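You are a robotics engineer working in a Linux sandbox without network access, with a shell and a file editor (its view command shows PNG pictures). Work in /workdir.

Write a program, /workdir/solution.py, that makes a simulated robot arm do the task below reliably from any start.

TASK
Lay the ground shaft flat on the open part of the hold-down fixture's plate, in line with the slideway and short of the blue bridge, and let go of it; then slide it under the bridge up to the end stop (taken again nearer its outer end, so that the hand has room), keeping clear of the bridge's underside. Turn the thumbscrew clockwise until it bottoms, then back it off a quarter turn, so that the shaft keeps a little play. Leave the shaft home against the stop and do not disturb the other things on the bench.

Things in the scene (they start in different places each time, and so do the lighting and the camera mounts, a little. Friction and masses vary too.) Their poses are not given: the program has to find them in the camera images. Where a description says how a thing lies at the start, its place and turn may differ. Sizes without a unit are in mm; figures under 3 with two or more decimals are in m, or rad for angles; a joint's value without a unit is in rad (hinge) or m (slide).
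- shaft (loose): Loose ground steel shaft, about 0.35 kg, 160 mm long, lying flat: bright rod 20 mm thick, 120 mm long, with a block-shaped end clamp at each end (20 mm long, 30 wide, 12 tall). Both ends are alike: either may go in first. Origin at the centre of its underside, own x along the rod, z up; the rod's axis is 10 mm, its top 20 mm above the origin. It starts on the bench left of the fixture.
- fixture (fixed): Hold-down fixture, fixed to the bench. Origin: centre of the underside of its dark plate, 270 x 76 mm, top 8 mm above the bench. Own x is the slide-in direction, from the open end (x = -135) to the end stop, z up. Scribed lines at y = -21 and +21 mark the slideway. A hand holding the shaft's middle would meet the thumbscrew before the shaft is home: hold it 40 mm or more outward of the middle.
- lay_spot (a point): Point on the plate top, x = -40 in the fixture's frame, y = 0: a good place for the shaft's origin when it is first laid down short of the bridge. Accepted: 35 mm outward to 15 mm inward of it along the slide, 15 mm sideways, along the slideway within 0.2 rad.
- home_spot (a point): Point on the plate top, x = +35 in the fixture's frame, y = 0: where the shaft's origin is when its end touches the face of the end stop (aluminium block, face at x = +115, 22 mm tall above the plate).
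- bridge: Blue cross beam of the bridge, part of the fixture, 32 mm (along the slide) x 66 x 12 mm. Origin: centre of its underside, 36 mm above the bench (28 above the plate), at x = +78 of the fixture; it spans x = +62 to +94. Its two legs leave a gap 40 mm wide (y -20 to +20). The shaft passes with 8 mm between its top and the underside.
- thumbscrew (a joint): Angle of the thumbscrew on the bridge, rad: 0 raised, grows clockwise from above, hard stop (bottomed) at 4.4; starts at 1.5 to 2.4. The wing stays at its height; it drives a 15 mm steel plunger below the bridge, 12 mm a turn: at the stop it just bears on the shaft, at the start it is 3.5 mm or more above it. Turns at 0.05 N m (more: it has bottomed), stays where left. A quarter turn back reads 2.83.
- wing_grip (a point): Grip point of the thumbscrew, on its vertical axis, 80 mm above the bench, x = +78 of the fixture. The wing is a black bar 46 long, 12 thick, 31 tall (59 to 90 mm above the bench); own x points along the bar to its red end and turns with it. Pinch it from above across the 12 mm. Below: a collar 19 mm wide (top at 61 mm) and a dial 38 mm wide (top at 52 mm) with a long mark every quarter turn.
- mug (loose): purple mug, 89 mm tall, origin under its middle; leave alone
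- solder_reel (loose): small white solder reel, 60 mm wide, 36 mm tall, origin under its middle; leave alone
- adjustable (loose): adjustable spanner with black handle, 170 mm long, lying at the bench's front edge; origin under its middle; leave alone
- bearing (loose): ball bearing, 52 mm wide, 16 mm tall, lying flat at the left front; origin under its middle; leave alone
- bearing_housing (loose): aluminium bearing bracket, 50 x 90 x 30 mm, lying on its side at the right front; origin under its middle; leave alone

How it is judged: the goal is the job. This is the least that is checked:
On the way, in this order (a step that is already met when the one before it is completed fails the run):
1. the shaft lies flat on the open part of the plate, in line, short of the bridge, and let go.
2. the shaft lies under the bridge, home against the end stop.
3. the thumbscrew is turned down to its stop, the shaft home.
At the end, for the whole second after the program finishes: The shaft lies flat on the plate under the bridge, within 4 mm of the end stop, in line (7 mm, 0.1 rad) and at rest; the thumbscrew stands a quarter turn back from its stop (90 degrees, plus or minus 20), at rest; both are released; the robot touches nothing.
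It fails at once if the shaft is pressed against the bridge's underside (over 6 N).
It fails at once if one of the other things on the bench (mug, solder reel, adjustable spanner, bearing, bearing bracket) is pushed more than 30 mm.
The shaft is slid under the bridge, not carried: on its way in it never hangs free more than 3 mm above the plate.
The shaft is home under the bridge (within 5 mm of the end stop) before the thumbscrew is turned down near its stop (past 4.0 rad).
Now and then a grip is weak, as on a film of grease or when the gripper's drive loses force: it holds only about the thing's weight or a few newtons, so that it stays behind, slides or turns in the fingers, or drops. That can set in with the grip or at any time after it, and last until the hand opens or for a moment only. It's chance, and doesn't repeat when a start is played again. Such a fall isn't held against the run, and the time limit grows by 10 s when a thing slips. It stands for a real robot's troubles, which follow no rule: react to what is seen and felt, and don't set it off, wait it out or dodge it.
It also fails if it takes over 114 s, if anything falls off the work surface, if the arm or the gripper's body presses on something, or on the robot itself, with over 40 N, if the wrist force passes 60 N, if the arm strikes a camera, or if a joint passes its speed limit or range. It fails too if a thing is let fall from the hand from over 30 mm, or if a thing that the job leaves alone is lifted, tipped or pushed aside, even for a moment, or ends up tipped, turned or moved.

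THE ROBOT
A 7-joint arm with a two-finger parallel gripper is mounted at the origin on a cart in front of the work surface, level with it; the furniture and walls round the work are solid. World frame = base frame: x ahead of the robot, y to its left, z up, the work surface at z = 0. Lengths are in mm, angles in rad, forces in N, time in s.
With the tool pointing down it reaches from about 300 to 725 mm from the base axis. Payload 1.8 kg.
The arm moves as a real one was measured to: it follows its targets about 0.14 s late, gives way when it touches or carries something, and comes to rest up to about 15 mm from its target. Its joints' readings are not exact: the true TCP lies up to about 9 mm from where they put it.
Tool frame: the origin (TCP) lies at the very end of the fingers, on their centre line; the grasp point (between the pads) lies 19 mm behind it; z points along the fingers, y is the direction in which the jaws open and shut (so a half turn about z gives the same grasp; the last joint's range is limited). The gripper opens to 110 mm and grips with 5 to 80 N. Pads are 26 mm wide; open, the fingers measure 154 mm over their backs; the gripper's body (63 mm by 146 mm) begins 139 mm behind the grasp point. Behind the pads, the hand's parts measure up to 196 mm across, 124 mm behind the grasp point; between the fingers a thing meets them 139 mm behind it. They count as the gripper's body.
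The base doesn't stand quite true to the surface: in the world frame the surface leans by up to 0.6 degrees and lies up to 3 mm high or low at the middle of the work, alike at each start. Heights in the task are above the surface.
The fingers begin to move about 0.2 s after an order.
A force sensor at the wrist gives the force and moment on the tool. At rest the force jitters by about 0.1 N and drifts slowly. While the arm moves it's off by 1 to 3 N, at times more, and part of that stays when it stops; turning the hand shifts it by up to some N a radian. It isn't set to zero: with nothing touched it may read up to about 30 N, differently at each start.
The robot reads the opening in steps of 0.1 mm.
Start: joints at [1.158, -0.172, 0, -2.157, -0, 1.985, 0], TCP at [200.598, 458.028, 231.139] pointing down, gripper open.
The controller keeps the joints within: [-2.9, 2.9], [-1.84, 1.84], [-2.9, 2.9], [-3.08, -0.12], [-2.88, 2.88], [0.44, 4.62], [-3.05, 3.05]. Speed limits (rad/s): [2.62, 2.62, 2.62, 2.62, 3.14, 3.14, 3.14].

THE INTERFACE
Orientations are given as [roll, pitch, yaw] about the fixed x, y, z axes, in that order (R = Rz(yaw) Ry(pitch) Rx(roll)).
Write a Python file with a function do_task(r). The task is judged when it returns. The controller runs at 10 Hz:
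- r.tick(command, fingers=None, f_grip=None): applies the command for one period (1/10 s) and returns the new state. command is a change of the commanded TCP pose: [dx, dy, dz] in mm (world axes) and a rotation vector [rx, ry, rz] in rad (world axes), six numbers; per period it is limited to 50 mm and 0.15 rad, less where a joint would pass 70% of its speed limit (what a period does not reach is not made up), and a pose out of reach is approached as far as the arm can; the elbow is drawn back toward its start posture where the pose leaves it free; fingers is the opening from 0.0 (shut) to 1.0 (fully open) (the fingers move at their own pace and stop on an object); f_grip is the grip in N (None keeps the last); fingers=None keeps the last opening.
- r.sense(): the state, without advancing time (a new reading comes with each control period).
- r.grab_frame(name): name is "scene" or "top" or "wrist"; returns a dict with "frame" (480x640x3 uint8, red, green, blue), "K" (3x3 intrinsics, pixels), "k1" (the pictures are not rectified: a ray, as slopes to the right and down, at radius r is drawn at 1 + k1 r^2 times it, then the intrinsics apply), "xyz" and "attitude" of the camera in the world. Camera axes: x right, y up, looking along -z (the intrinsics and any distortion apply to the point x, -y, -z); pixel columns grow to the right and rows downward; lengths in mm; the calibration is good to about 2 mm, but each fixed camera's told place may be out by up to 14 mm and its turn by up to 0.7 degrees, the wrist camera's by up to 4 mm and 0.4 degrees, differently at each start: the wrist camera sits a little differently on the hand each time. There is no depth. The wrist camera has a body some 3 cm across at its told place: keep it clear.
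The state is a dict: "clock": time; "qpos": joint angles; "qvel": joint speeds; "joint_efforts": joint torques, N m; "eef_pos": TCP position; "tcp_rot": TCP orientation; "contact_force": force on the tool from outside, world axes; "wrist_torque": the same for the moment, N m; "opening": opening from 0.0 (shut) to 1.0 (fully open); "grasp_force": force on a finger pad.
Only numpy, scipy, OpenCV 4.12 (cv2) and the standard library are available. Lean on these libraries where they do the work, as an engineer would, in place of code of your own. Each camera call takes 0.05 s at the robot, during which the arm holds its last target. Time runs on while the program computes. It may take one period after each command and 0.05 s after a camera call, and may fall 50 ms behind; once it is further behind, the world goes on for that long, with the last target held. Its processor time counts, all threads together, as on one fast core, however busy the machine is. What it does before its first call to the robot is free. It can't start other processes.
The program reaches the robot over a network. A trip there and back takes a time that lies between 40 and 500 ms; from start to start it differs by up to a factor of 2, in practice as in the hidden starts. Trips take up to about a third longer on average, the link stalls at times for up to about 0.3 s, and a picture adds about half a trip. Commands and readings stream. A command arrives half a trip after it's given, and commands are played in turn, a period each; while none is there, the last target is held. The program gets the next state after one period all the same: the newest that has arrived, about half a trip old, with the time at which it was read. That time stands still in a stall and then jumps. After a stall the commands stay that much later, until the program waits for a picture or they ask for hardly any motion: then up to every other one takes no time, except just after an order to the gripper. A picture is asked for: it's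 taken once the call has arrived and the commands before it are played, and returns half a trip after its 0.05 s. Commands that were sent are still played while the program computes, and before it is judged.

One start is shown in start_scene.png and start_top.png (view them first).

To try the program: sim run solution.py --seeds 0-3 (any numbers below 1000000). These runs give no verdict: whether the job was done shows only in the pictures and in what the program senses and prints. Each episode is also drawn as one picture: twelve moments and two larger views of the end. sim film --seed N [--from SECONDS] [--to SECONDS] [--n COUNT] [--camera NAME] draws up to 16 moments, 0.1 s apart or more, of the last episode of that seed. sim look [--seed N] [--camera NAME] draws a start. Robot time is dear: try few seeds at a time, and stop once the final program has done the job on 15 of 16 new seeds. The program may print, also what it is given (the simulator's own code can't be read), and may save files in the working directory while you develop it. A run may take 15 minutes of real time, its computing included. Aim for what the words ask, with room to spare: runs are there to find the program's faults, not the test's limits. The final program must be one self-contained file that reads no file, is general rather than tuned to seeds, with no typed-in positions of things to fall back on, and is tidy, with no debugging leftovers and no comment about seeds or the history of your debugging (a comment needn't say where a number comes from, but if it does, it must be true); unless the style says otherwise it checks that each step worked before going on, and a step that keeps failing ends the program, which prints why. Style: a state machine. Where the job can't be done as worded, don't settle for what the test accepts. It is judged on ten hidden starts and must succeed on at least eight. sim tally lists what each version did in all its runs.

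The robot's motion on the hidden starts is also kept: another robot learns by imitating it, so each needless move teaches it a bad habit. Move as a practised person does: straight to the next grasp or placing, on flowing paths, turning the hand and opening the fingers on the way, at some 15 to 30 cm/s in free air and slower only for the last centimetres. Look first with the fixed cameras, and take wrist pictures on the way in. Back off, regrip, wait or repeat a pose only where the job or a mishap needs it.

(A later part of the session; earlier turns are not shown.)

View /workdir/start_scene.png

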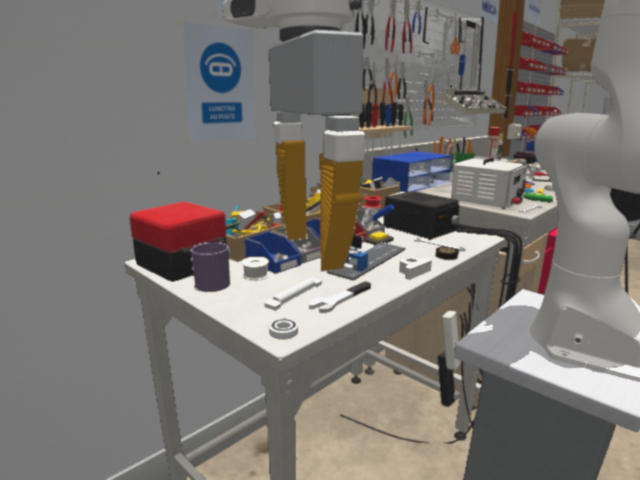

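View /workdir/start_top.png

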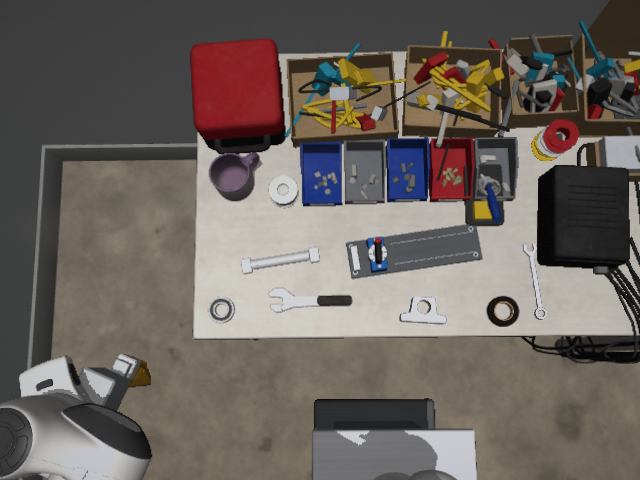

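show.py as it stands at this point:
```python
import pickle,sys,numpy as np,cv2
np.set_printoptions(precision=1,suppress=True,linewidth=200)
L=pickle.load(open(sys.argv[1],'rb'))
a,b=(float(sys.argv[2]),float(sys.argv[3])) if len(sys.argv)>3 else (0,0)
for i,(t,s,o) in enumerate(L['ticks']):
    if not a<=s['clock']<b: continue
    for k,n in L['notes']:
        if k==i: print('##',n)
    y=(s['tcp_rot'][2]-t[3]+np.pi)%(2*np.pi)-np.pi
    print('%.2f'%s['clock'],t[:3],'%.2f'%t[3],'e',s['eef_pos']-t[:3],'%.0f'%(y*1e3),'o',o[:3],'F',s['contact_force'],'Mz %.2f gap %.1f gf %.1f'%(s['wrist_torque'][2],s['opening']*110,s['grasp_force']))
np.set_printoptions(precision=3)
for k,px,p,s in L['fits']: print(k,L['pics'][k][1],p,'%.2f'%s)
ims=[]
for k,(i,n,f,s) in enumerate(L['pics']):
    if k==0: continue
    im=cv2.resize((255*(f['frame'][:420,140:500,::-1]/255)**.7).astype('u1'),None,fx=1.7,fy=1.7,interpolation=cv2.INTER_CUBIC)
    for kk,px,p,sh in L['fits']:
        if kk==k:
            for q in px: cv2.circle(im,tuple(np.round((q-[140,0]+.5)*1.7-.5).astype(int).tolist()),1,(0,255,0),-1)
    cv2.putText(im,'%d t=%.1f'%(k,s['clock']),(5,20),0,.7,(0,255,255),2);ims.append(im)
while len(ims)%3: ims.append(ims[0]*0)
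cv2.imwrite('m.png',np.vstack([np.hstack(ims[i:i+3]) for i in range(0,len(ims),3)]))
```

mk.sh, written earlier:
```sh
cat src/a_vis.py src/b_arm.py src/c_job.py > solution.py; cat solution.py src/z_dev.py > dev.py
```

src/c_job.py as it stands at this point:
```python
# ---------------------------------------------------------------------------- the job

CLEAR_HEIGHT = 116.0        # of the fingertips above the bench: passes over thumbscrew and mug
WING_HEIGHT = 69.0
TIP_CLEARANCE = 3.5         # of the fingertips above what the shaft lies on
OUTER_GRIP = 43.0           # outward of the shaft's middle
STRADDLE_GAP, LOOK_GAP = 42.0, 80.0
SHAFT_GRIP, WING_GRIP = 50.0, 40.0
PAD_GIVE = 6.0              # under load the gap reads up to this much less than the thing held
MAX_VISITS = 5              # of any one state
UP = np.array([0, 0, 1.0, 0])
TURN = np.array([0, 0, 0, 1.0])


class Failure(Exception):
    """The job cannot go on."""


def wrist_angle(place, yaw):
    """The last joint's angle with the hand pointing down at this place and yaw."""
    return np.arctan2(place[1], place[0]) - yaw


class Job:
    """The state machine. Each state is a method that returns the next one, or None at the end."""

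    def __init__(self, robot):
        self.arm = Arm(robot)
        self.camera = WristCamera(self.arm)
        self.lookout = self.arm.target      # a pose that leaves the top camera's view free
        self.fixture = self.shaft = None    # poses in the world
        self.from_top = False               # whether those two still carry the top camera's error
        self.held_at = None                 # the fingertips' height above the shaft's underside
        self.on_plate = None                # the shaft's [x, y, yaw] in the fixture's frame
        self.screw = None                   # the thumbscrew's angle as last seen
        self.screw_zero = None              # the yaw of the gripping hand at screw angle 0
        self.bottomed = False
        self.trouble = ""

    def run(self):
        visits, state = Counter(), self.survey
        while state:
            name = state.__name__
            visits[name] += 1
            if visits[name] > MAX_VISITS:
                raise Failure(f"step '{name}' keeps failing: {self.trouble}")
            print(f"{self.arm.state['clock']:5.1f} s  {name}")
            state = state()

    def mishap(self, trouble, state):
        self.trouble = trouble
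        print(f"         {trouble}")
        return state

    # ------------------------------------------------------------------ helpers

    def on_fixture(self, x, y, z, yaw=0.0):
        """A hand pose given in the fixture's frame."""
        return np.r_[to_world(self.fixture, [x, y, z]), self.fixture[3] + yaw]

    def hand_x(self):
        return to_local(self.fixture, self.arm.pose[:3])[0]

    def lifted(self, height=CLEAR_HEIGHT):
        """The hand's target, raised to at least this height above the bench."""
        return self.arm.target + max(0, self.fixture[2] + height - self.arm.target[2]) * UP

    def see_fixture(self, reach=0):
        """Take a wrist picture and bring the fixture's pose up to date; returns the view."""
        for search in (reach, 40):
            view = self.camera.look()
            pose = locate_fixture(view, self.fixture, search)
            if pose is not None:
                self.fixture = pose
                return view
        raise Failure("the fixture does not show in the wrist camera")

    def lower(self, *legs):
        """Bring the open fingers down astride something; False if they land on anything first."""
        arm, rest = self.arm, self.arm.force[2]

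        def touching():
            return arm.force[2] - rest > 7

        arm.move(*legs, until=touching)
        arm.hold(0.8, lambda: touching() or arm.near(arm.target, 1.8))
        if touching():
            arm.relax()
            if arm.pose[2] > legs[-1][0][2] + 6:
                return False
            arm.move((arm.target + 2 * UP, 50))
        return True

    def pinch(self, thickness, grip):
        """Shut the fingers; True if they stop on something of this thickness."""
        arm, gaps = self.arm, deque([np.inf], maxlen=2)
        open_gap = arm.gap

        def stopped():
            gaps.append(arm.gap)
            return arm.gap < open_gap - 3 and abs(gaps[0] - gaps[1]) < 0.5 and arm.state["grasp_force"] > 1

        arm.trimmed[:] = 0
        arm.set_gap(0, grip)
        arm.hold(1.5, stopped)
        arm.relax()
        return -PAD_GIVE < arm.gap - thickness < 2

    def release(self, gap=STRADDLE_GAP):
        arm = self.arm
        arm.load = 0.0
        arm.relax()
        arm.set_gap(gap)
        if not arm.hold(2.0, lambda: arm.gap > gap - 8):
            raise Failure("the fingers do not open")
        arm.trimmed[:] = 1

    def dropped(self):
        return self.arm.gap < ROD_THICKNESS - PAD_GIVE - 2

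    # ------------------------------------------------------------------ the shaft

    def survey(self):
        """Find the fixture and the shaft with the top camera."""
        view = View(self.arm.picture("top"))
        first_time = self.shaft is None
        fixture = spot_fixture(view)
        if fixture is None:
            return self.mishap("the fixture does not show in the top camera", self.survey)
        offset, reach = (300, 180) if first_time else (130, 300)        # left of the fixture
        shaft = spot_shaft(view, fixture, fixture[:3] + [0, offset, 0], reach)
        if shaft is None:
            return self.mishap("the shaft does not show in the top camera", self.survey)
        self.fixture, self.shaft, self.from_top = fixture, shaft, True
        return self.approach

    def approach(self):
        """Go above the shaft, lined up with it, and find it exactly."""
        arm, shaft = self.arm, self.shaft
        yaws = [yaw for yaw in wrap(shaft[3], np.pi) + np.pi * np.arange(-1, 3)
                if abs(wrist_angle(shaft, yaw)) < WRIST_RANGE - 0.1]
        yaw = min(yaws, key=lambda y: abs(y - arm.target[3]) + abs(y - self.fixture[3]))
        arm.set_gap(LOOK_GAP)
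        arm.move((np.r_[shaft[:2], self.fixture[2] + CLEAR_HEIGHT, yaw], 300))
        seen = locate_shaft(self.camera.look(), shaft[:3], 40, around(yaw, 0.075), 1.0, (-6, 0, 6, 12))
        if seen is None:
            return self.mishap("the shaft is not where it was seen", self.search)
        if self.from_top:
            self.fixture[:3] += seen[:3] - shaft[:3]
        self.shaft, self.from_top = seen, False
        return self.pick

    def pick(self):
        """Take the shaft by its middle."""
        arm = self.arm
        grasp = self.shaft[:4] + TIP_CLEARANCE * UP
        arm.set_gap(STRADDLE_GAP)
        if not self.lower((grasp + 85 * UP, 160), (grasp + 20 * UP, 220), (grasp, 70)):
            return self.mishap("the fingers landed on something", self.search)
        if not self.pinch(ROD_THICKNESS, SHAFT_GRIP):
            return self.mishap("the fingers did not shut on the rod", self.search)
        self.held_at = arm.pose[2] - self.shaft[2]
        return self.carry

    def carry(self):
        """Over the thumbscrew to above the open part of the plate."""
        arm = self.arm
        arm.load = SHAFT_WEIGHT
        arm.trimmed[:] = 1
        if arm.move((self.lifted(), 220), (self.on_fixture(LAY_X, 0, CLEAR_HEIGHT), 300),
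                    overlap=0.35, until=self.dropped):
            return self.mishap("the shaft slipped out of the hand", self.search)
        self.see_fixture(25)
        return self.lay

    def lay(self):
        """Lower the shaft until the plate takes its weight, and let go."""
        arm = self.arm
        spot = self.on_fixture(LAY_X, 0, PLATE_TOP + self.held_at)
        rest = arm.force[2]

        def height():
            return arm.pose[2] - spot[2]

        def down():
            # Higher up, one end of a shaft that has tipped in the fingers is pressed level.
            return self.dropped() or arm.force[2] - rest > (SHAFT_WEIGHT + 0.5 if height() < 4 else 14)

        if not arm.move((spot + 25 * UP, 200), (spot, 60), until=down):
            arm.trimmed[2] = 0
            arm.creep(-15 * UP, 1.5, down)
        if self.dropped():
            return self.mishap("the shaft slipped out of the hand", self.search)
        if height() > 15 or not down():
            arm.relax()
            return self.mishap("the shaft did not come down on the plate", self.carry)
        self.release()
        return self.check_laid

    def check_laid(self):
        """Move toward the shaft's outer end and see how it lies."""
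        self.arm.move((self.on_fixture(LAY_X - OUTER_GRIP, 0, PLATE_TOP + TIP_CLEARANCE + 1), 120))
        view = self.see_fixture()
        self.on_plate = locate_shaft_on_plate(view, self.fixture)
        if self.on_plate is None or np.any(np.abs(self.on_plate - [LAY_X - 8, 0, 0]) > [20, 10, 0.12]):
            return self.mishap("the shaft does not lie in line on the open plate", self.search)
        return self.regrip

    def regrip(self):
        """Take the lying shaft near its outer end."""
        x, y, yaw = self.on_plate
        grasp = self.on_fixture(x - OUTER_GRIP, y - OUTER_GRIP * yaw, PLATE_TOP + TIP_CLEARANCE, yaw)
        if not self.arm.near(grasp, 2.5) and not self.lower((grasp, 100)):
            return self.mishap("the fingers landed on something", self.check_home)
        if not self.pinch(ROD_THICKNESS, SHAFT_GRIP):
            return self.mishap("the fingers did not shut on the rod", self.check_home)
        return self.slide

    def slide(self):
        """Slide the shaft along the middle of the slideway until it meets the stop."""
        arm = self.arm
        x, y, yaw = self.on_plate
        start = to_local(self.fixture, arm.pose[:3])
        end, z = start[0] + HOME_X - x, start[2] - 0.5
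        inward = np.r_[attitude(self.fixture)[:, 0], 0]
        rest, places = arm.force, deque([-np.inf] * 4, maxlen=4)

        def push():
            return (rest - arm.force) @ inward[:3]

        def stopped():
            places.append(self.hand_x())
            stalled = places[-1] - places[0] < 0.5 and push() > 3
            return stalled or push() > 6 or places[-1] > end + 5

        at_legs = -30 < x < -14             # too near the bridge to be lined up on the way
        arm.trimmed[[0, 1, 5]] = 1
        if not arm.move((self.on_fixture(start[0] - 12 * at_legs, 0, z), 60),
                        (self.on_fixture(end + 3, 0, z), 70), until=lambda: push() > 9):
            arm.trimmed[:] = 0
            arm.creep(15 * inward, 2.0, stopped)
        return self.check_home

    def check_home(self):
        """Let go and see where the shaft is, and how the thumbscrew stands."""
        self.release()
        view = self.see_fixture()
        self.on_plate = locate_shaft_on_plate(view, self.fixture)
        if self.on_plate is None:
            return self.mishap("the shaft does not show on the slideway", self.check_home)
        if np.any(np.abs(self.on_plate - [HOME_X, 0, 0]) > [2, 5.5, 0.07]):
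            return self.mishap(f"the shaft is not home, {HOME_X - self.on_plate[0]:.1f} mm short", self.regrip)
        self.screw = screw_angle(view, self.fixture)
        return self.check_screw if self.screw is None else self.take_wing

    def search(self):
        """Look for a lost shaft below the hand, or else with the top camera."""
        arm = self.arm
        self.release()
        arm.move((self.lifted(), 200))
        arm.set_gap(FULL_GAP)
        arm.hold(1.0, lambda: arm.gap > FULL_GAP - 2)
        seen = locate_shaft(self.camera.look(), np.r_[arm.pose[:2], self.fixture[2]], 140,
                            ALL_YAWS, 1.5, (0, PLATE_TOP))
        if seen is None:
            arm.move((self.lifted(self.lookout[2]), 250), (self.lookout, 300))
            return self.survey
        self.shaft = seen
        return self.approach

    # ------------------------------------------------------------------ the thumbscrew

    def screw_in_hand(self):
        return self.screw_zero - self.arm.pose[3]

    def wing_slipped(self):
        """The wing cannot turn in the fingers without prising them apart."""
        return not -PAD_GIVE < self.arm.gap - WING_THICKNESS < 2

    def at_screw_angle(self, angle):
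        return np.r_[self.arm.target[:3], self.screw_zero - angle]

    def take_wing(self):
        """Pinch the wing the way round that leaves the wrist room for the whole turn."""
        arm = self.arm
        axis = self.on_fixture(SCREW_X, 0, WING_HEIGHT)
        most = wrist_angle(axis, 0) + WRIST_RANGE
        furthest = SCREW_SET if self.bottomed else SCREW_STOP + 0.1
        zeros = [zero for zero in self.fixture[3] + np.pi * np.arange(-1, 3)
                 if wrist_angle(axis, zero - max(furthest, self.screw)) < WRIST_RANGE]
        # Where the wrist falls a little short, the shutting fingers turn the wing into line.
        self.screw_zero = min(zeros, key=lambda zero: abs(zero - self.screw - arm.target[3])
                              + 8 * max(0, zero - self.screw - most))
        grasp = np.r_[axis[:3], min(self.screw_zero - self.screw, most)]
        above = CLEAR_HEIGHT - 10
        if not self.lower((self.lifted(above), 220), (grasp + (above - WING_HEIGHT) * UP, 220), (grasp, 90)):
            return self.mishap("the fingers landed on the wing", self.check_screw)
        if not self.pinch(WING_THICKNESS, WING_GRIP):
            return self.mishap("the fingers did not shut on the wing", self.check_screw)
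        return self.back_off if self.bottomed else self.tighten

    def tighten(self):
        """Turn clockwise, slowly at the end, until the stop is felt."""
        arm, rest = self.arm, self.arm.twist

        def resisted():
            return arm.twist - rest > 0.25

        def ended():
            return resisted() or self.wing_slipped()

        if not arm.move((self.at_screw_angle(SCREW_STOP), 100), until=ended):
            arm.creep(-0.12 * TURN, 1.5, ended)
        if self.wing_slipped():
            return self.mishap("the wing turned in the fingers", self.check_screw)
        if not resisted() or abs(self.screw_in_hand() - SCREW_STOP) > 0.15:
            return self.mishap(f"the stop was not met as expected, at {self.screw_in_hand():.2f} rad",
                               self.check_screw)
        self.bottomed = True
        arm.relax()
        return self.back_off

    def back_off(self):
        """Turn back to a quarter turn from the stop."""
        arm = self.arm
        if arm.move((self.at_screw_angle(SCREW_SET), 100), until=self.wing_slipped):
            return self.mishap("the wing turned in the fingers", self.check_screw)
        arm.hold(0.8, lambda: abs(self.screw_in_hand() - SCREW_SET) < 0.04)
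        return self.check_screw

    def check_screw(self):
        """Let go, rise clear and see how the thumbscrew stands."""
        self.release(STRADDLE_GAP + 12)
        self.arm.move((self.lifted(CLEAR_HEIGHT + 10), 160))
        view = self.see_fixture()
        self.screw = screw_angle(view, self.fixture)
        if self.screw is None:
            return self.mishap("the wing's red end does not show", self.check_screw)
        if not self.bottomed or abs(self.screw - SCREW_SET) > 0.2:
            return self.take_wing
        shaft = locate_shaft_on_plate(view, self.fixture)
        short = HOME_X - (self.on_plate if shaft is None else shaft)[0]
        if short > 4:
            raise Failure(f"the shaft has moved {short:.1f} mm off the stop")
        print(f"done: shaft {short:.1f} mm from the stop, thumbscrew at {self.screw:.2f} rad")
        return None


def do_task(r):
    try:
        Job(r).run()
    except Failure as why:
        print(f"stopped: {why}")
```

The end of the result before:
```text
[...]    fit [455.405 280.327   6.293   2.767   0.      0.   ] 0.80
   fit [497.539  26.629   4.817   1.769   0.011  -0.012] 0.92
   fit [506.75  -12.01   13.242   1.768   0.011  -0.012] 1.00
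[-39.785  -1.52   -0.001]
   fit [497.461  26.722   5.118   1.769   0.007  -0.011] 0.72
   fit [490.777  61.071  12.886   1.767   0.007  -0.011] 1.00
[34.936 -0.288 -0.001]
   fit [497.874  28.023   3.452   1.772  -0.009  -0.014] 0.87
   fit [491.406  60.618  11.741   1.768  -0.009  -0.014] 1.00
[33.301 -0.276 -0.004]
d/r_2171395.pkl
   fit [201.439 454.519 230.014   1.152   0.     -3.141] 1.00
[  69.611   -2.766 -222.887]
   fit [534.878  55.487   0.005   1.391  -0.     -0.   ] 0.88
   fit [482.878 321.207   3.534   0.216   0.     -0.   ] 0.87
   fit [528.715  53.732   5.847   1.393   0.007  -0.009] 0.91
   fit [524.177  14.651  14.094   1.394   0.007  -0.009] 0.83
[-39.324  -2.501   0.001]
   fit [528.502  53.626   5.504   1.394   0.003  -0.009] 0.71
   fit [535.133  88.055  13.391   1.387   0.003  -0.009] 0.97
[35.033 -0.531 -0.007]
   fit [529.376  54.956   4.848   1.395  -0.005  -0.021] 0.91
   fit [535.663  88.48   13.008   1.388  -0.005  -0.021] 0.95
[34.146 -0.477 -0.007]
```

```bash
cd /workdir; sed -i 's/> \[2, 5.5, 0.07\]/> [2.5, 5.5, 0.07]/' src/c_job.py; sh mk.sh; sim run dev.py --seeds 16-19
```

```text
seed 16: ran (27.79 s, 0.81 s of it while the program computed)
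  peaks (forces smoothed over 0.04 s; joint_speed as a share of its limit): {'wrist_N': 10.9, 'joint_speed': 0.54}
  printed:
      0.2 s  survey
      0.4 s  approach
      3.0 s  pick
      5.2 s  carry
      8.0 s  lay
      9.9 s  check_laid
     10.8 s  regrip
     11.9 s  slide
     14.4 s  check_home
     15.2 s  take_wing
     19.1 s  tighten
     22.9 s  back_off
     25.0 s  check_screw
    done: shaft 0.1 mm from the stop, thumbscrew at 2.86 rad
    d/r_2177137.pkl shares [1.0, 0.96, 0.87, 0.79, 0.9, 1.0, 0.74, 1.0, 0.9, 1.0]
seed 17: ran (32.32 s, 0.54 s of it while the program computed)
  peaks (forces smoothed over 0.04 s; joint_speed as a share of its limit): {'wrist_N': 8.91, 'joint_speed': 0.53}
  printed:
      0.2 s  survey
      0.5 s  approach
      2.8 s  pick
      4.7 s  carry
      7.9 s  lay
     10.1 s  check_laid
     11.0 s  regrip
     12.7 s  slide
     15.3 s  check_home
     16.4 s  take_wing
     19.7 s  tighten
             the stop was not met as expected, at 3.10 rad
     21.2 s  check_screw
     22.8 s  take_wing
     25.3 s  tighten
     27.0 s  back_off
     29.3 s  check_screw
    done: shaft 0.2 mm from the stop, thumbscrew at 2.88 rad
    d/r_2177167.pkl shares [1.0, 0.94, 0.88, 0.77, 0.94, 1.0, 0.68, 1.0, 0.92, 0.91, 1.0]
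seed 18: ran (32.12 s, 0.62 s of it while the program computed)
  peaks (forces smoothed over 0.04 s; joint_speed as a share of its limit): {'wrist_N': 23.19, 'joint_speed': 0.53}
  printed:
      0.3 s  survey
      0.7 s  approach
      3.5 s  pick
      5.8 s  carry
      7.9 s  lay
     10.5 s  check_laid
     11.5 s  regrip
     12.3 s  slide
     15.0 s  check_home
     16.0 s  take_wing
     19.2 s  tighten
             the stop was not met as expected, at 3.84 rad
     21.6 s  check_screw
     23.2 s  take_wing
     25.8 s  tighten
     26.8 s  back_off
     29.0 s  check_screw
    done: shaft 0.4 mm from the stop, thumbscrew at 2.88 rad
    d/r_2177158.pkl shares [1.0, 0.95, 0.8, 0.77, 0.92, 1.0, 0.71, 0.98, 0.81, 0.89, 1.0]
seed 19: ran (27.43 s, 0.43 s of it while the program computed)
  peaks (forces smoothed over 0.04 s; joint_speed as a share of its limit): {'wrist_N': 11.19, 'joint_speed': 0.45}
  printed:
      0.2 s  survey
      0.5 s  approach
      3.2 s  pick
      5.3 s  carry
      7.8 s  lay
      9.3 s  check_laid
     10.3 s  regrip
     11.0 s  slide
     13.8 s  check_home
     14.6 s  take_wing
     18.5 s  tighten
     22.2 s  back_off
     24.4 s  check_screw
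    done: shaft 0.4 mm from the stop, thumbscrew at 2.87 rad
    d/r_2177105.pkl shares [1.0, 0.96, 0.75, 0.85, 0.92, 0.99, 0.73, 0.98, 0.92, 1.0]
seed 16 drawn, picture: /workdir/pics/film_9_16.png
seed 17 drawn, picture: /workdir/pics/film_9_17.png
seed 18 drawn, picture: /workdir/pics/film_9_18.png
seed 19 drawn, picture: /workdir/pics/film_9_19.png
4 run
```

```bash
cd /workdir; python3 show.py d/r_2177167.pkl 18.2 21.8 | grep -v wrist; python3 show.py d/r_2177158.pkl 18.2 22.2| grep -v wrist;  python3 show.py d/r_2177158.pkl 4.3 12.5
```

```text
18.23 [477.6  29.7  73.6] 2.44 e [-0.9 -0.2 19.5] -21 o [ 5.4 -3.1 -1.2] F [ 5.8 -0.  -2.5] Mz -0.09 gap 42.0 gf 0.0
18.34 [477.6  29.7  73.6] 2.44 e [-0.6 -0.1  9.7] -12 o [ 3.6 -2.8 -0.3] F [ 6.1  1.5 -1.5] Mz -0.09 gap 42.0 gf 0.0
18.43 [477.6  29.7  73.6] 2.44 e [-0.7 -0.   3.2] -9 o [ 3.2 -2.9  0.7] F [ 5.8  0.3 -1.5] Mz -0.10 gap 42.0 gf 0.0
18.54 [477.6  29.7  73.6] 2.44 e [-1.4  0.  -2.3] -7 o [ 1.4 -3.2  1.2] F [ 5.4  0.7 -2.4] Mz -0.09 gap 42.0 gf 0.0
18.64 [477.6  29.7  73.6] 2.44 e [-1.9 -0.1 -3.5] -6 o [-3.  -3.7  4.8] F [ 5.6  0.3 -2.1] Mz -0.09 gap 42.0 gf 0.0
18.74 [477.6  29.7  73.6] 2.44 e [-1.5 -0.3 -3.2] -4 o [-3.8 -3.5  5.7] F [ 5.2  0.7 -1.5] Mz -0.10 gap 42.0 gf 0.0
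18.84 [477.6  29.7  73.6] 2.44 e [-0.8 -0.6 -3.1] -3 o [-3.9 -3.   6.1] F [ 5.5  0.6 -2.2] Mz -0.10 gap 42.0 gf 0.0
18.94 [477.6  29.7  73.6] 2.44 e [-0.2 -0.8 -2.5] -2 o [-4.3 -2.2  6.4] F [ 5.5  0.6 -1.8] Mz -0.09 gap 42.0 gf 0.0
19.04 [477.6  29.7  73.6] 2.44 e [ 0.3 -0.8 -1.5] -2 o [-4.8 -1.6  6.8] F [ 5.5  0.5 -2.4] Mz -0.10 gap 42.0 gf 0.0
19.13 [477.6  29.7  73.6] 2.44 e [ 0.7 -0.8 -0.5] -2 o [-4.9 -1.4  6.8] F [ 5.7  0.4 -2.1] Mz -0.10 gap 42.0 gf 0.0
19.24 [477.6  29.7  73.6] 2.44 e [ 0.9 -0.8  0.3] -2 o [-5.  -1.4  6.8] F [ 5.7  0.6 -1.9] Mz -0.10 gap 42.0 gf 0.0
19.34 [477.6  29.7  73.6] 2.44 e [ 0.8 -0.8  0.6] -1 o [-3.9 -1.2  5.2] F [ 5.6  0.8 -2.1] Mz -0.10 gap 42.0 gf 0.0
19.44 [477.6  29.7  73.6] 2.44 e [ 0.6 -0.7  0.7] -1 o [-2.2 -1.1  3.5] F [ 5.6  0.5 -1.8] Mz -0.10 gap 40.4 gf 0.0
19.53 [477.6  29.7  73.6] 2.44 e [ 0.5 -0.6  0.6] -1 o [-1.  -1.   2.7] F [ 5.8  0.9 -2.4] Mz -0.09 gap 13.5 gf 0.7
19.64 [477.6  29.7  73.6] 2.44 e [ 1.  -0.2  0.7] 0 o [-0.6 -1.   2.5] F [ 5.7  1.8 -1.2] Mz -0.07 gap 9.8 gf 40.0
19.74 [477.6  29.7  73.6] 2.44 e [ 1.  -0.1  0.7] 0 o [-1.  -1.   2.7] F [ 5.6  1.2 -1.6] Mz -0.09 gap 9.8 gf 40.0
##  19.7 s  tighten
19.83 [478.5  29.6  74.2] 2.44 e [-0.  0. -0.] 8 o [ 1.7 -0.8  2.6] F [ 5.6  0.9 -1.4] Mz -0.08 gap 9.8 gf 40.0
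19.94 [478.5  29.6  74.2] 2.41 e [0. 0. 0.] 31 o [ 2.1 -1.   2.6] F [ 5.5  0.8 -1.5] Mz -0.05 gap 9.8 gf 40.0
20.04 [478.5  29.6  74.2] 2.38 e [ 0. -0.  0.] 69 o [ 2.2 -1.1  2.6] F [ 5.5  1.4 -1.5] Mz -0.05 gap 9.8 gf 40.0
20.14 [478.5  29.6  74.2] 2.32 e [ 0. -0.  0.] 114 o [ 2.1 -1.3  2.6] F [ 5.5  1.  -2.1] Mz -0.05 gap 9.8 gf 40.0
20.24 [478.5  29.6  74.2] 2.26 e [-0.  -0.1  0. ] 160 o [ 2.  -1.5  2.7] F [ 5.7  1.4 -1.4] Mz -0.05 gap 9.8 gf 40.0
20.34 [478.5  29.6  74.2] 2.18 e [-0.1 -0.1  0. ] 204 o [ 2.  -1.6  2.6] F [ 5.5  1.2 -2.2] Mz -0.04 gap 9.8 gf 40.0
20.44 [478.5  29.6  74.2] 2.09 e [-0.1 -0.2  0. ] 245 o [ 2.  -1.7  2.6] F [ 5.5  0.9 -1.4] Mz -0.03 gap 9.8 gf 40.0
20.54 [478.5  29.6  74.2] 1.99 e [-0.2 -0.3  0. ] 284 o [ 2.1 -1.7  2.6] F [ 5.3  0.4 -0.9] Mz -0.01 gap 9.8 gf 40.0
20.63 [478.5  29.6  74.2] 1.88 e [-0.3 -0.4  0. ] 325 o [ 2.2 -1.8  2.5] F [ 4.9  1.5 -0.6] Mz 0.01 gap 9.8 gf 40.0
20.74 [478.5  29.6  74.2] 1.76 e [-0.5 -0.5 -0. ] 348 o [ 2.3 -1.7  2.5] F [ 4.7  0.3 -0.5] Mz 0.02 gap 9.8 gf 40.0
20.83 [478.5  29.6  74.2] 1.64 e [-0.7 -0.6 -0. ] 382 o [ 2.5 -1.6  2.3] F [ 3.1 -0.2  1.5] Mz 0.06 gap 9.8 gf 40.0
20.94 [478.5  29.6  74.2] 1.51 e [-0.9 -0.7 -0. ] 394 o [ 2.8 -1.5  2.2] F [ 4.2 -0.   1.2] Mz 0.08 gap 9.8 gf 40.0
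21.04 [478.5  29.6  74.2] 1.38 e [-1.1 -0.7 -0. ] 408 o [ 3.1 -1.4  2.1] F [ 4.4 -0.5  2.3] Mz 0.10 gap 9.8 gf 40.0
21.13 [478.5  29.6  74.2] 1.25 e [-1.3 -0.8 -0.1] 428 o [ 3.4 -1.2  1.9] F [ 3.1 -1.8  3.6] Mz 0.13 gap 9.8 gf 40.0
21.23 [478.5  29.6  74.2] 1.12 e [-1.6 -0.8 -0.1] 431 o [ 3.7 -1.   1.7] F [1.4 0.2 3.9] Mz 0.17 gap 9.8 gf 40.0
##          the stop was not met as expected, at 3.10 rad
##  21.2 s  check_screw
21.34 [476.9  28.8  74.2] 1.55 e [-0.3 -0.  -0. ] -138 o [-2.1 -1.3  5. ] F [1.  0.4 5.1] Mz 0.19 gap 9.8 gf 40.0
21.43 [476.9  28.8  74.2] 1.55 e [-0.5 -0.  -0. ] -246 o [-3.1 -1.5  5.5] F [0.2 2.4 5.2] Mz 0.19 gap 9.8 gf 40.0
21.54 [476.9  28.8  74.2] 1.55 e [-0.7  0.1  0. ] -328 o [-3.2 -1.5  5.4] F [2.3 0.7 1.5] Mz 0.21 gap 9.8 gf 40.0
21.64 [476.9  28.8  74.2] 1.55 e [-0.8  0.   0. ] -282 o [-3.  -1.5  5. ] F [ 4.2  1.1 -1.6] Mz 0.10 gap 11.5 gf 5.1
21.74 [476.9  28.8  74.2] 1.55 e [-0.3 -0.1  0.1] -172 o [-2.9 -1.5  4.7] F [ 4.6  1.3 -2.8] Mz 0.13 gap 41.1 gf 0.0
1 top [451.992 -39.189  -0.002   1.51   -0.     -0.   ] 0.94
18.21 [550.7 155.7  74.7] 2.57 e [-0.5 -1.3 23.9] -29 o [ 5.7 -1.4 -1.1] F [-2.  -4.8  1.9] Mz -0.10 gap 42.0 gf 0.0
18.32 [550.7 155.7  74.7] 2.57 e [ 0.6 -0.9 14.7] -21 o [ 2.2 -1.3  3. ] F [-2.8 -5.4  0.8] Mz -0.09 gap 42.0 gf 0.0
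18.41 [550.7 155.7  74.7] 2.57 e [ 0.6 -0.8  6.5] -16 o [ 0.2 -0.9  3. ] F [-3.1 -4.2 -0.4] Mz -0.10 gap 42.0 gf 0.0
18.52 [550.7 155.7  74.7] 2.57 e [ 0.5 -0.6 -0.5] -10 o [-1.8 -1.2  3.3] F [-1.4 -4.7 -0.2] Mz -0.10 gap 42.0 gf 0.0
18.61 [550.7 155.7  74.7] 2.57 e [-0.2 -1.  -2.8] -6 o [-4.  -2.5  5.3] F [-2.3 -4.9 -0.1] Mz -0.10 gap 42.0 gf 0.0
18.72 [550.7 155.7  74.7] 2.57 e [-0.  -1.1 -2.8] -4 o [-4.5 -2.6  5.7] F [-2.  -4.9  0.3] Mz -0.11 gap 42.0 gf 0.0
18.81 [550.7 155.7  74.7] 2.57 e [-0.1 -1.1 -2.8] -3 o [-4.7 -2.3  5.8] F [-2.6 -5.   0.2] Mz -0.10 gap 42.0 gf 0.0
18.92 [550.7 155.7  74.7] 2.57 e [ 0.1 -0.9 -2.6] -2 o [-4.8 -2.   5.8] F [-2.4 -5.2  0.3] Mz -0.10 gap 42.0 gf 0.0
19.02 [550.7 155.7  74.7] 2.57 e [ 0.6 -0.8 -1.9] -1 o [-5.  -1.8  5.9] F [-2.1 -4.7  0.7] Mz -0.10 gap 30.5 gf 0.0
19.11 [550.7 155.7  74.7] 2.57 e [ 1.2 -0.  -1.4] -1 o [-5.4 -1.6  5.9] F [-1.8 -8.1  4.8] Mz -0.01 gap 9.8 gf 40.0
19.22 [550.7 155.7  74.7] 2.57 e [ 1.3 -0.2 -1.4] -1 o [-6.8 -2.2  6.3] F [-2.  -4.7  0.3] Mz -0.05 gap 9.8 gf 40.0
##  19.2 s  tighten
19.32 [552.  155.5  73.3] 2.56 e [-0. -0. -0.] 7 o [-1.7  0.2  3.5] F [-2.  -4.1 -0.1] Mz -0.07 gap 9.8 gf 40.0
19.42 [552.  155.5  73.3] 2.54 e [-0. -0. -0.] 28 o [-0.7  1.5  2.9] F [-2.3 -4.2 -0.2] Mz -0.09 gap 9.8 gf 40.0
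19.52 [552.  155.5  73.3] 2.51 e [-0. -0. -0.] 62 o [-0.7  2.5  2.8] F [-2.1 -4.1 -0.1] Mz -0.09 gap 9.8 gf 40.0
19.61 [552.  155.5  73.3] 2.46 e [-0. -0. -0.] 110 o [-0.7  3.3  2.8] F [-2.6 -4.   0.9] Mz -0.07 gap 9.8 gf 40.0
19.71 [552.  155.5  73.3] 2.40 e [-0.  -0.  -0.1] 161 o [-0.6  3.6  2.9] F [-2.8 -4.5  2.3] Mz -0.05 gap 9.8 gf 40.0
19.81 [552.  155.5  73.3] 2.33 e [-0.  -0.1 -0.1] 209 o [-0.5  3.7  2.9] F [-3.9 -5.   3.5] Mz -0.05 gap 9.8 gf 40.0
19.92 [552.  155.5  73.3] 2.25 e [-0.1 -0.1 -0.1] 252 o [-0.6  3.7  3. ] F [-4.3 -5.9  3.9] Mz -0.04 gap 9.8 gf 40.0
20.02 [552.  155.5  73.3] 2.15 e [-0.1 -0.2 -0.1] 295 o [-0.8  3.6  3.1] F [-4.4 -4.4  3.9] Mz -0.03 gap 9.8 gf 40.0
20.11 [552.  155.5  73.3] 2.05 e [-0.2 -0.3 -0.1] 341 o [-1.   3.5  3.2] F [-3.7 -5.   3.8] Mz -0.02 gap 9.8 gf 40.0
20.22 [552.  155.5  73.3] 1.94 e [-0.4 -0.4 -0.1] 372 o [-1.1  3.5  3.1] F [-4.7 -6.   4.3] Mz -0.00 gap 9.8 gf 40.0
20.32 [552.  155.5  73.3] 1.82 e [-0.5 -0.5 -0.1] 405 o [-0.9  3.5  3. ] F [-4.  -6.   4.4] Mz 0.01 gap 9.9 gf 40.0
20.41 [552.  155.5  73.3] 1.70 e [-0.7 -0.7 -0.1] 441 o [-0.5  3.6  2.8] F [-5.1 -4.3  4.3] Mz 0.04 gap 9.9 gf 40.0
20.52 [552.  155.5  73.3] 1.58 e [-0.9 -0.8 -0.1] 456 o [0.  3.8 2.5] F [-5.7 -5.   4.6] Mz 0.05 gap 9.9 gf 40.0
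20.60 [552.  155.5  73.3] 1.45 e [-1.1 -0.9 -0.1] 493 o [0.8 4.  2.1] F [-6.2 -5.6  3.4] Mz 0.07 gap 9.9 gf 40.0
20.71 [552.  155.5  73.3] 1.32 e [-1.3 -1.  -0.1] 497 o [1.4 4.2 1.7] F [-6.2 -4.9  4.7] Mz 0.09 gap 9.9 gf 40.0
20.82 [552.  155.5  73.3] 1.19 e [-1.6 -1.  -0.1] 495 o [1.9 4.3 1.3] F [-5.8 -6.2  4.5] Mz 0.11 gap 9.9 gf 40.0
20.92 [552.  155.5  73.3] 1.06 e [-2.  -1.  -0.1] 497 o [2.4 4.4 1. ] F [-8.2 -5.8  6.6] Mz 0.13 gap 9.9 gf 40.0
21.02 [552.  155.5  73.3] 0.94 e [-2.3 -1.  -0.2] 493 o [2.6 4.5 0.7] F [-8.6 -5.9  4.8] Mz 0.15 gap 9.9 gf 40.0
21.10 [552.  155.5  73.3] 0.82 e [-2.5 -0.9 -0.2] 506 o [2.8 4.5 0.5] F [-7.5 -5.6  5.4] Mz 0.16 gap 9.9 gf 40.0
21.21 [552.  155.5  73.3] 0.70 e [-2.9 -0.8 -0.2] 480 o [2.9 4.5 0.3] F [-8.3 -5.9  5.9] Mz 0.18 gap 9.9 gf 40.0
21.32 [552.  155.5  73.3] 0.60 e [-3.2 -0.7 -0.2] 450 o [2.9 4.4 0.1] F [-8.7 -4.   6.5] Mz 0.18 gap 9.8 gf 40.0
21.42 [552.  155.5  73.3] 0.50 e [-3.4 -0.5 -0.2] 425 o [ 2.9  4.4 -0.1] F [-7.5 -6.5  4.8] Mz 0.19 gap 9.8 gf 40.0
21.52 [552.  155.5  73.3] 0.41 e [-3.7 -0.3 -0.1] 395 o [ 2.8  4.3 -0.2] F [-7.4 -5.9  3.4] Mz 0.20 gap 9.8 gf 40.0
21.62 [552.  155.5  73.3] 0.33 e [-3.9 -0.1 -0.1] 361 o [ 2.7  4.3 -0.3] F [-6.8 -5.1  2.3] Mz 0.21 gap 9.8 gf 40.0
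##          the stop was not met as expected, at 3.84 rad
##  21.6 s  check_screw
21.72 [548.1 155.4  73.2] 0.69 e [-0.2  0.2 -0. ] -104 o [-3.6  0.4  4.6] F [-7.5 -5.   2.5] Mz 0.21 gap 9.8 gf 40.0
21.82 [548.1 155.4  73.2] 0.69 e [-0.3  0.4 -0. ] -200 o [-4.5 -1.9  5.5] F [-6.3 -5.1  2.7] Mz 0.21 gap 9.8 gf 40.0
21.91 [548.1 155.4  73.2] 0.69 e [-0.4  0.6 -0. ] -275 o [-4.3 -3.6  5.8] F [-6.6 -4.6  3.1] Mz 0.18 gap 9.8 gf 40.0
21.99 [548.1 155.4  73.2] 0.69 e [-0.7  0.6 -0.1] -278 o [-4.1 -4.8  5.8] F [-3.7 -5.   0.7] Mz 0.11 gap 9.8 gf 40.0
22.09 [548.1 155.4  73.2] 0.69 e [-0.7  0.5 -0.1] -206 o [-4.  -5.1  5.8] F [-2.8 -4.2  0.4] Mz 0.16 gap 14.7 gf 0.0
1 top [533.537  86.466  -0.003   1.385  -0.      0.   ] 0.95
4.32 [514.1 261.6  17. ] 0.52 e [ 2.6  3.6 62.8] -2 o [ 1.2  4.1 -4.1] F [-2.6 -5.1  0.2] Mz 0.17 gap 42.4 gf 0.0
4.42 [514.1 261.6   8.1] 0.52 e [ 1.9  2.8 52.3] -2 o [ 0.9  3.8 -4.1] F [-3.3 -3.4  0.8] Mz 0.16 gap 42.0 gf 0.0
4.51 [514.1 261.6   2.4] 0.52 e [ 1.4  2.1 40. ] -3 o [ 0.6  3.4 -4.1] F [-2.  -3.6  1.4] Mz 0.17 gap 42.0 gf 0.0
4.61 [514.1 261.6   0.5] 0.52 e [ 1.1  1.3 23.7] -3 o [ 0.8  2.2 -4. ] F [-2.  -3.1  0.8] Mz 0.16 gap 42.0 gf 0.0
4.72 [514.1 261.6   0.5] 0.52 e [0.7 0.4 8. ] -3 o [-3.4  0.4  3.1] F [-2.3 -5.  -0.8] Mz 0.16 gap 42.0 gf 0.0
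4.80 [514.1 261.6   0.5] 0.52 e [0.9 0.6 5.3] -3 o [-4.6  0.6  4.6] F [-5.6 -7.1  8.7] Mz 0.18 gap 42.0 gf 3.7
4.91 [515.1 262.2   6.2] 0.52 e [ 1.6  0.3 -0.4] -1 o [-4.7  0.3  5. ] F [-2.6 -4.3  5.8] Mz 0.16 gap 42.0 gf 3.0
5.01 [515.1 262.2   7.2] 0.52 e [ 1.6  0.4 -1.3] -2 o [-6.9 -1.5  5.7] F [-3.4 -4.9  5.4] Mz 0.16 gap 42.0 gf 2.3
5.12 [515.1 262.2   7.7] 0.52 e [ 1.6  0.5 -1.8] -2 o [-7.2 -2.   5.8] F [-3.1 -5.6  4.7] Mz 0.18 gap 42.0 gf 2.3
5.22 [515.1 262.2   7.7] 0.52 e [ 1.7  0.6 -1.4] -3 o [-6.2 -2.1  5.1] F [-2.3 -5.1  1.3] Mz 0.17 gap 42.0 gf 0.6
5.32 [515.1 262.2   7.7] 0.52 e [ 1.5  0.9 -1.4] -3 o [-6.  -2.7  5. ] F [-2.  -4.9  1.3] Mz 0.18 gap 42.0 gf 0.5
5.42 [515.1 262.2   7.7] 0.52 e [ 1.3  1.5 -1.3] -3 o [-5.8 -3.2  5. ] F [-2.3 -4.4  0.9] Mz 0.17 gap 42.0 gf 0.3
5.52 [515.1 262.2   7.7] 0.52 e [ 0.9  2.1 -1.3] -2 o [-5.6 -3.7  5. ] F [-2.3 -4.5  1.2] Mz 0.17 gap 42.0 gf 0.5
5.62 [515.1 262.2   7.7] 0.52 e [ 1.   1.8 -1.4] 1 o [-5.4 -3.9  4.9] F [-2.2 -4.7  1.2] Mz 0.17 gap 30.5 gf 0.5
5.69 [515.1 262.2   7.7] 0.52 e [ 1.1  1.4 -1.4] 2 o [-6.6 -3.9  5.7] F [-2.1 -4.   1.2] Mz 0.19 gap 16.5 gf 50.4
5.82 [515.1 262.2   7.7] 0.52 e [ 1.1  1.4 -1.4] 1 o [-7.1 -3.2  5.9] F [-1.9 -4.   1. ] Mz 0.19 gap 16.5 gf 50.4
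##   5.8 s  carry
5.92 [516.2 263.6  10.8] 0.52 e [-0.  -0.  -4.5] -0 o [ 0.1  0.  11.8] F [-1.9 -3.9  0.9] Mz 0.19 gap 16.5 gf 50.3
6.02 [516.2 263.6  23.5] 0.52 e [ -0.    0.  -17.1] -1 o [ 2.  -0.2 13.1] F [-2.  -4.2  0.9] Mz 0.20 gap 16.5 gf 50.3
6.11 [516.2 263.6  42.2] 0.52 e [ -0.    0.1 -35.8] -2 o [ 2.2 -0.  13.3] F [-1.7 -4.  -0.4] Mz 0.19 gap 16.5 gf 50.4
6.20 [516.2 263.6  63.9] 0.52 e [ -0.1   0.1 -57.3] -2 o [ 2.2  0.  13.3] F [-2.  -4.2 -3.8] Mz 0.16 gap 16.5 gf 50.2
6.32 [516.2 263.6  84.8] 0.52 e [ -0.9  -0.  -75.1] -1 o [ 2.2  0.  13.4] F [-3.3 -4.3 -5. ] Mz 0.16 gap 16.5 gf 50.0
6.42 [516.3 259.1 101.6] 0.54 e [ -0.7   5.1 -82. ] -17 o [-1.6 -4.2 12.5] F [-3.8 -4.6 -4.7] Mz 0.16 gap 16.5 gf 50.0
6.52 [516.8 246.7 111.3] 0.59 e [ -0.2  18.9 -74.1] -65 o [-2.6 -4.7 12.2] F [-3.1 -4.4 -4.7] Mz 0.16 gap 16.5 gf 50.0
6.62 [517.4 227.5 113. ] 0.66 e [ -0.4  39.2 -53. ] -140 o [-0.4 -4.  11.4] F [-1.6 -5.  -3.6] Mz 0.17 gap 16.5 gf 50.0
6.71 [518.3 202.8 113. ] 0.76 e [ -1.1  63.  -31.5] -234 o [ 0.3 -4.8 11.1] F [-2.9 -1.9 -1.8] Mz 0.16 gap 16.5 gf 50.0
6.81 [519.2 174.4 113. ] 0.87 e [ -1.7  85.7 -11.6] -319 o [ 0.3 -5.2 10.9] F [-2.6 -0.6 -1.9] Mz 0.15 gap 16.5 gf 50.0
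6.92 [520.2 144.5 113. ] 0.99 e [  1.  103.    2.1] -377 o [ 0.3 -5.4 10.7] F [-1.7 -2.5 -2.9] Mz 0.15 gap 16.5 gf 50.0
7.02 [521.2 115.4 113. ] 1.11 e [  2.3 111.5   5.3] -414 o [-0.  -5.6 10.4] F [-4.7 -2.9 -4. ] Mz 0.15 gap 16.5 gf 50.0
7.11 [522.1  89.2 113. ] 1.21 e [  2.5 112.1   3.2] -430 o [-0.4 -5.8 10.1] F [-2.8 -3.2 -5. ] Mz 0.15 gap 16.5 gf 50.0
7.22 [522.8  67.9 113. ] 1.30 e [ 3.3 98.9 -0.8] -399 o [-0.8 -5.9  9.8] F [-3.9 -3.1 -2.9] Mz 0.14 gap 16.5 gf 50.0
7.31 [523.3  53.  113. ] 1.35 e [ 3.6 83.7 -3.2] -356 o [-1.3 -5.8  9.8] F [-3.4 -7.5 -5. ] Mz 0.14 gap 16.5 gf 50.0
7.41 [523.6  45.8 113. ] 1.38 e [ 3.6 59.9 -4.2] -278 o [-1.8 -5.5 10. ] F [-1.3 -3.6 -4.3] Mz 0.12 gap 16.5 gf 50.0
7.52 [523.6  45.1 113. ] 1.39 e [ 3.  31.7 -4. ] -178 o [-3.2 -2.8 10.4] F [-2.3 -5.7 -2. ] Mz 0.12 gap 16.5 gf 50.0
##   7.9 s  lay
8.08 [524.1  44.7 108.2] 1.39 e [-2.5  0.2  2.5] -7 o [1.6 1.1 3.9] F [-2.2 -4.1 -3.4] Mz 0.10 gap 16.5 gf 50.0
8.18 [525.4  43.6  95.3] 1.39 e [-3.9  2.  15.4] -6 o [2.7 2.5 2.7] F [-2.6 -4.2 -3.4] Mz 0.10 gap 16.5 gf 50.0
8.28 [527.1  42.2  78. ] 1.39 e [-5.5  3.5 32.6] -7 o [3.  2.4 2.6] F [-2.6 -4.2 -3.1] Mz 0.09 gap 16.5 gf 50.0
8.38 [528.8  40.8  59.6] 1.39 e [-6.6  5.1 49.8] -7 o [3.3 2.1 2.6] F [-2.8 -4.7 -2.7] Mz 0.09 gap 16.5 gf 50.0
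8.47 [529.9  39.8  44.3] 1.39 e [-6.5  5.9 60.3] -6 o [3.4 2.3 2.6] F [-2.2 -4.8 -3. ] Mz 0.09 gap 16.5 gf 50.0
8.58 [530.2  39.6  36. ] 1.39 e [-5.   5.5 55.9] -4 o [3.5 2.7 2.6] F [-2.1 -3.6 -1.9] Mz 0.09 gap 16.5 gf 50.0
8.68 [530.2  39.6  30.2] 1.39 e [-3.7  4.  45.9] -3 o [3.7 2.6 2.7] F [-3.3 -4.5 -2.2] Mz 0.09 gap 16.5 gf 50.0
8.78 [530.2  39.6  25.4] 1.39 e [-2.8  1.6 29.6] -2 o [8.5 1.9 4.2] F [-2.3 -3.5 -4.5] Mz 0.10 gap 16.5 gf 50.0
8.88 [530.2  39.6  22.9] 1.39 e [-2.7  0.  16.6] -1 o [9.6 1.5 4.3] F [-2.  -4.5 -6.3] Mz 0.10 gap 16.5 gf 50.0
8.97 [530.2  39.6  22.7] 1.39 e [-2.8 -0.7  4.8] -1 o [7.8 1.3 4.5] F [-1.3 -4.7 -4.2] Mz 0.10 gap 16.5 gf 50.0
9.07 [530.2  39.6  21.2] 1.39 e [-3.  -0.7 -0.3] 0 o [9.7 2.1 3.9] F [-2.7 -3.9 -4. ] Mz 0.10 gap 16.5 gf 50.0
9.18 [530.2  39.6  19.7] 1.39 e [-2.4 -0.3 -1.2] 1 o [10.   2.2  3.6] F [-2.7 -4.3 -4.2] Mz 0.09 gap 16.5 gf 50.0
9.28 [530.2  39.6  18.2] 1.39 e [-1.3  0.   0.5] 1 o [8.  2.2 4.2] F [-2.3 -4.3 -3.6] Mz 0.09 gap 16.5 gf 50.0
9.38 [530.2  39.6  16.7] 1.39 e [-0.2  0.3  2.7] 1 o [5.8 2.  2.9] F [-2.3 -4.7 -3.3] Mz 0.10 gap 16.5 gf 50.0
9.47 [530.2  39.6  15.2] 1.39 e [0.1 0.3 4.3] 0 o [4.5 2.  2.5] F [-2.7 -4.7 -3.1] Mz 0.09 gap 16.5 gf 50.0
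9.58 [530.2  39.6  13.7] 1.39 e [0.5 0.3 5.1] -0 o [4.2 2.  2.5] F [-2.6 -4.7 -3. ] Mz 0.09 gap 16.5 gf 50.0
9.68 [530.2  39.6  12.2] 1.39 e [0.9 0.2 5.4] -1 o [4.1 1.6 2.5] F [-2.4 -4.4 -3.1] Mz 0.09 gap 16.5 gf 50.0
9.78 [530.2  39.6  10.7] 1.39 e [1.1 0.2 5.4] -1 o [4.  1.2 2.5] F [-2.7 -4.4 -2.9] Mz 0.08 gap 16.5 gf 50.0
9.88 [530.2  39.6   9.2] 1.39 e [1.2 0.2 5. ] -1 o [3.9 0.9 2.5] F [-4.9 -5.   6. ] Mz 0.08 gap 16.5 gf 50.8
9.97 [531.4  39.8  14.1] 1.39 e [0.5 0.1 0.1] -0 o [0.7 0.2 2. ] F [-3.5 -4.4  1.1] Mz 0.09 gap 16.5 gf 50.5
10.08 [531.4  39.8  14.1] 1.39 e [0.7 0.1 0.1] -1 o [-0.6 -0.2  2.1] F [-3.7 -4.9  1.5] Mz 0.09 gap 16.5 gf 50.5
10.18 [531.4  39.8  14.1] 1.39 e [1.  0.2 0.1] -1 o [-1.3 -0.6  2.4] F [-3.9 -5.1  2.4] Mz 0.08 gap 16.5 gf 50.6
10.28 [531.4  39.8  14.1] 1.39 e [1.  0.2 0. ] -1 o [-1.5 -0.9  2.6] F [-4.  -5.1  3. ] Mz 0.09 gap 16.5 gf 50.6
10.37 [531.4  39.8  14.1] 1.39 e [1.  0.2 0. ] -2 o [-1.6 -1.1  2.8] F [-4.1 -4.9  3.6] Mz 0.10 gap 16.5 gf 50.6
10.47 [531.4  39.8  14.1] 1.39 e [ 0.6  0.7 -0.1] -1 o [-1.7 -1.3  2.9] F [-4.1 -4.4  3.3] Mz 0.08 gap 37.1 gf 1.5
##  10.5 s  check_laid
10.58 [530.8  36.7  14.4] 1.39 e [-0.1  4.3 -0.5] -0 o [-5.9 -3.4  5.6] F [-4.8 -4.7  5.3] Mz 0.07 gap 41.5 gf 2.6
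10.68 [529.   28.2  15.1] 1.39 e [ 1.4 12.9 -1. ] -1 o [-4.7 -3.6  5.7] F [-4.1 -4.8  3.8] Mz 0.08 gap 41.9 gf 1.8
10.78 [526.6  16.9  16. ] 1.39 e [ 3.8 24.2 -2. ] -1 o [-4.3 -3.6  5.7] F [-4.  -4.8  4. ] Mz 0.08 gap 41.9 gf 1.9
10.88 [524.3   6.   16.9] 1.39 e [ 6.1 34.8 -2.7] -3 o [-4.2 -3.9  5.7] F [-3.8 -3.5  3. ] Mz 0.10 gap 42.0 gf 1.4
10.98 [522.8  -1.1  17.5] 1.39 e [ 7.9 40.  -3. ] -4 o [-4.1 -4.6  5.7] F [-2.3 -3.4 -0.2] Mz 0.10 gap 42.0 gf 0.1
11.08 [522.5  -2.7  17.7] 1.39 e [ 7.9 34.9 -3.2] -4 o [-4.1 -4.6  5.7] F [-1.4 -3.4  1. ] Mz 0.11 gap 42.0 gf 0.3
##  11.5 s  regrip
11.72 [522.5  -2.7  17.7] 1.39 e [ 0.5 -2.7 -1. ] -3 o [-5.9 -1.7  6.1] F [-2.6 -4.4  0.2] Mz 0.08 gap 42.0 gf 0.0
11.83 [522.5  -2.7  17.7] 1.39 e [ 0.5 -2.7 -1. ] -3 o [-5.6 -1.   6.3] F [-2.6 -4.2  0.4] Mz 0.09 gap 42.0 gf 0.0
11.93 [522.5  -2.7  17.7] 1.39 e [ 0.5 -2.6 -1. ] -3 o [-5.5 -0.8  6.3] F [-2.7 -4.4  0.2] Mz 0.09 gap 42.0 gf 0.0
12.03 [522.5  -2.7  17.7] 1.39 e [ 0.5 -1.9 -1.1] -1 o [-5.5 -0.8  6.4] F [-2.3 -4.5  0.4] Mz 0.09 gap 42.0 gf 0.0
12.12 [522.5  -2.7  17.7] 1.39 e [ 0.5 -0.8 -1.1] 0 o [-5.5 -1.   6.4] F [-2.3 -4.6  0. ] Mz 0.09 gap 27.8 gf 0.0
12.23 [522.5  -2.7  17.7] 1.39 e [ 0.5 -0.  -1. ] 1 o [-5.4 -1.3  6.4] F [-2.6 -5.3  0.3] Mz 0.09 gap 16.5 gf 50.0
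12.32 [522.5  -2.7  17.7] 1.39 e [ 0.5  0.1 -1. ] 1 o [-5.3 -1.5  6.5] F [-2.4 -4.9  0.1] Mz 0.10 gap 16.5 gf 50.0
##  12.3 s  slide
12.43 [522.7  -2.6  16.5] 1.39 e [ 0.2 -0.   0.1] 1 o [-3.2 -1.6  3.3] F [-2.5 -5.   0.2] Mz 0.09 gap 16.5 gf 50.0
0 wrist [201.362 454.983 233.25    1.154   0.     -3.141] 1.00
1 top [533.537  86.466  -0.003   1.385  -0.      0.   ] 0.95
2 wrist [514.146 261.58   -3.036   0.524  -0.      0.   ] 0.80
3 wrist [537.445  78.987   5.424   1.39   -0.003  -0.002] 0.77
4 wrist [537.11   78.165   5.661   1.387   0.001  -0.004] 0.92
4 wrist [531.564  35.527  13.68    1.388   0.001  -0.004] 1.00
5 wrist [536.837  78.973   5.606   1.387  -0.001  -0.005] 0.71
5 wrist [544.834 112.983  13.635   1.38   -0.001  -0.005] 0.98
6 wrist [536.563  80.35    6.188   1.387  -0.001  -0.004] 0.81
7 wrist [537.022  80.062   6.061   1.388  -0.004  -0.007] 0.89
7 wrist [544.843 113.807  14.199   1.379  -0.004  -0.007] 1.00
```

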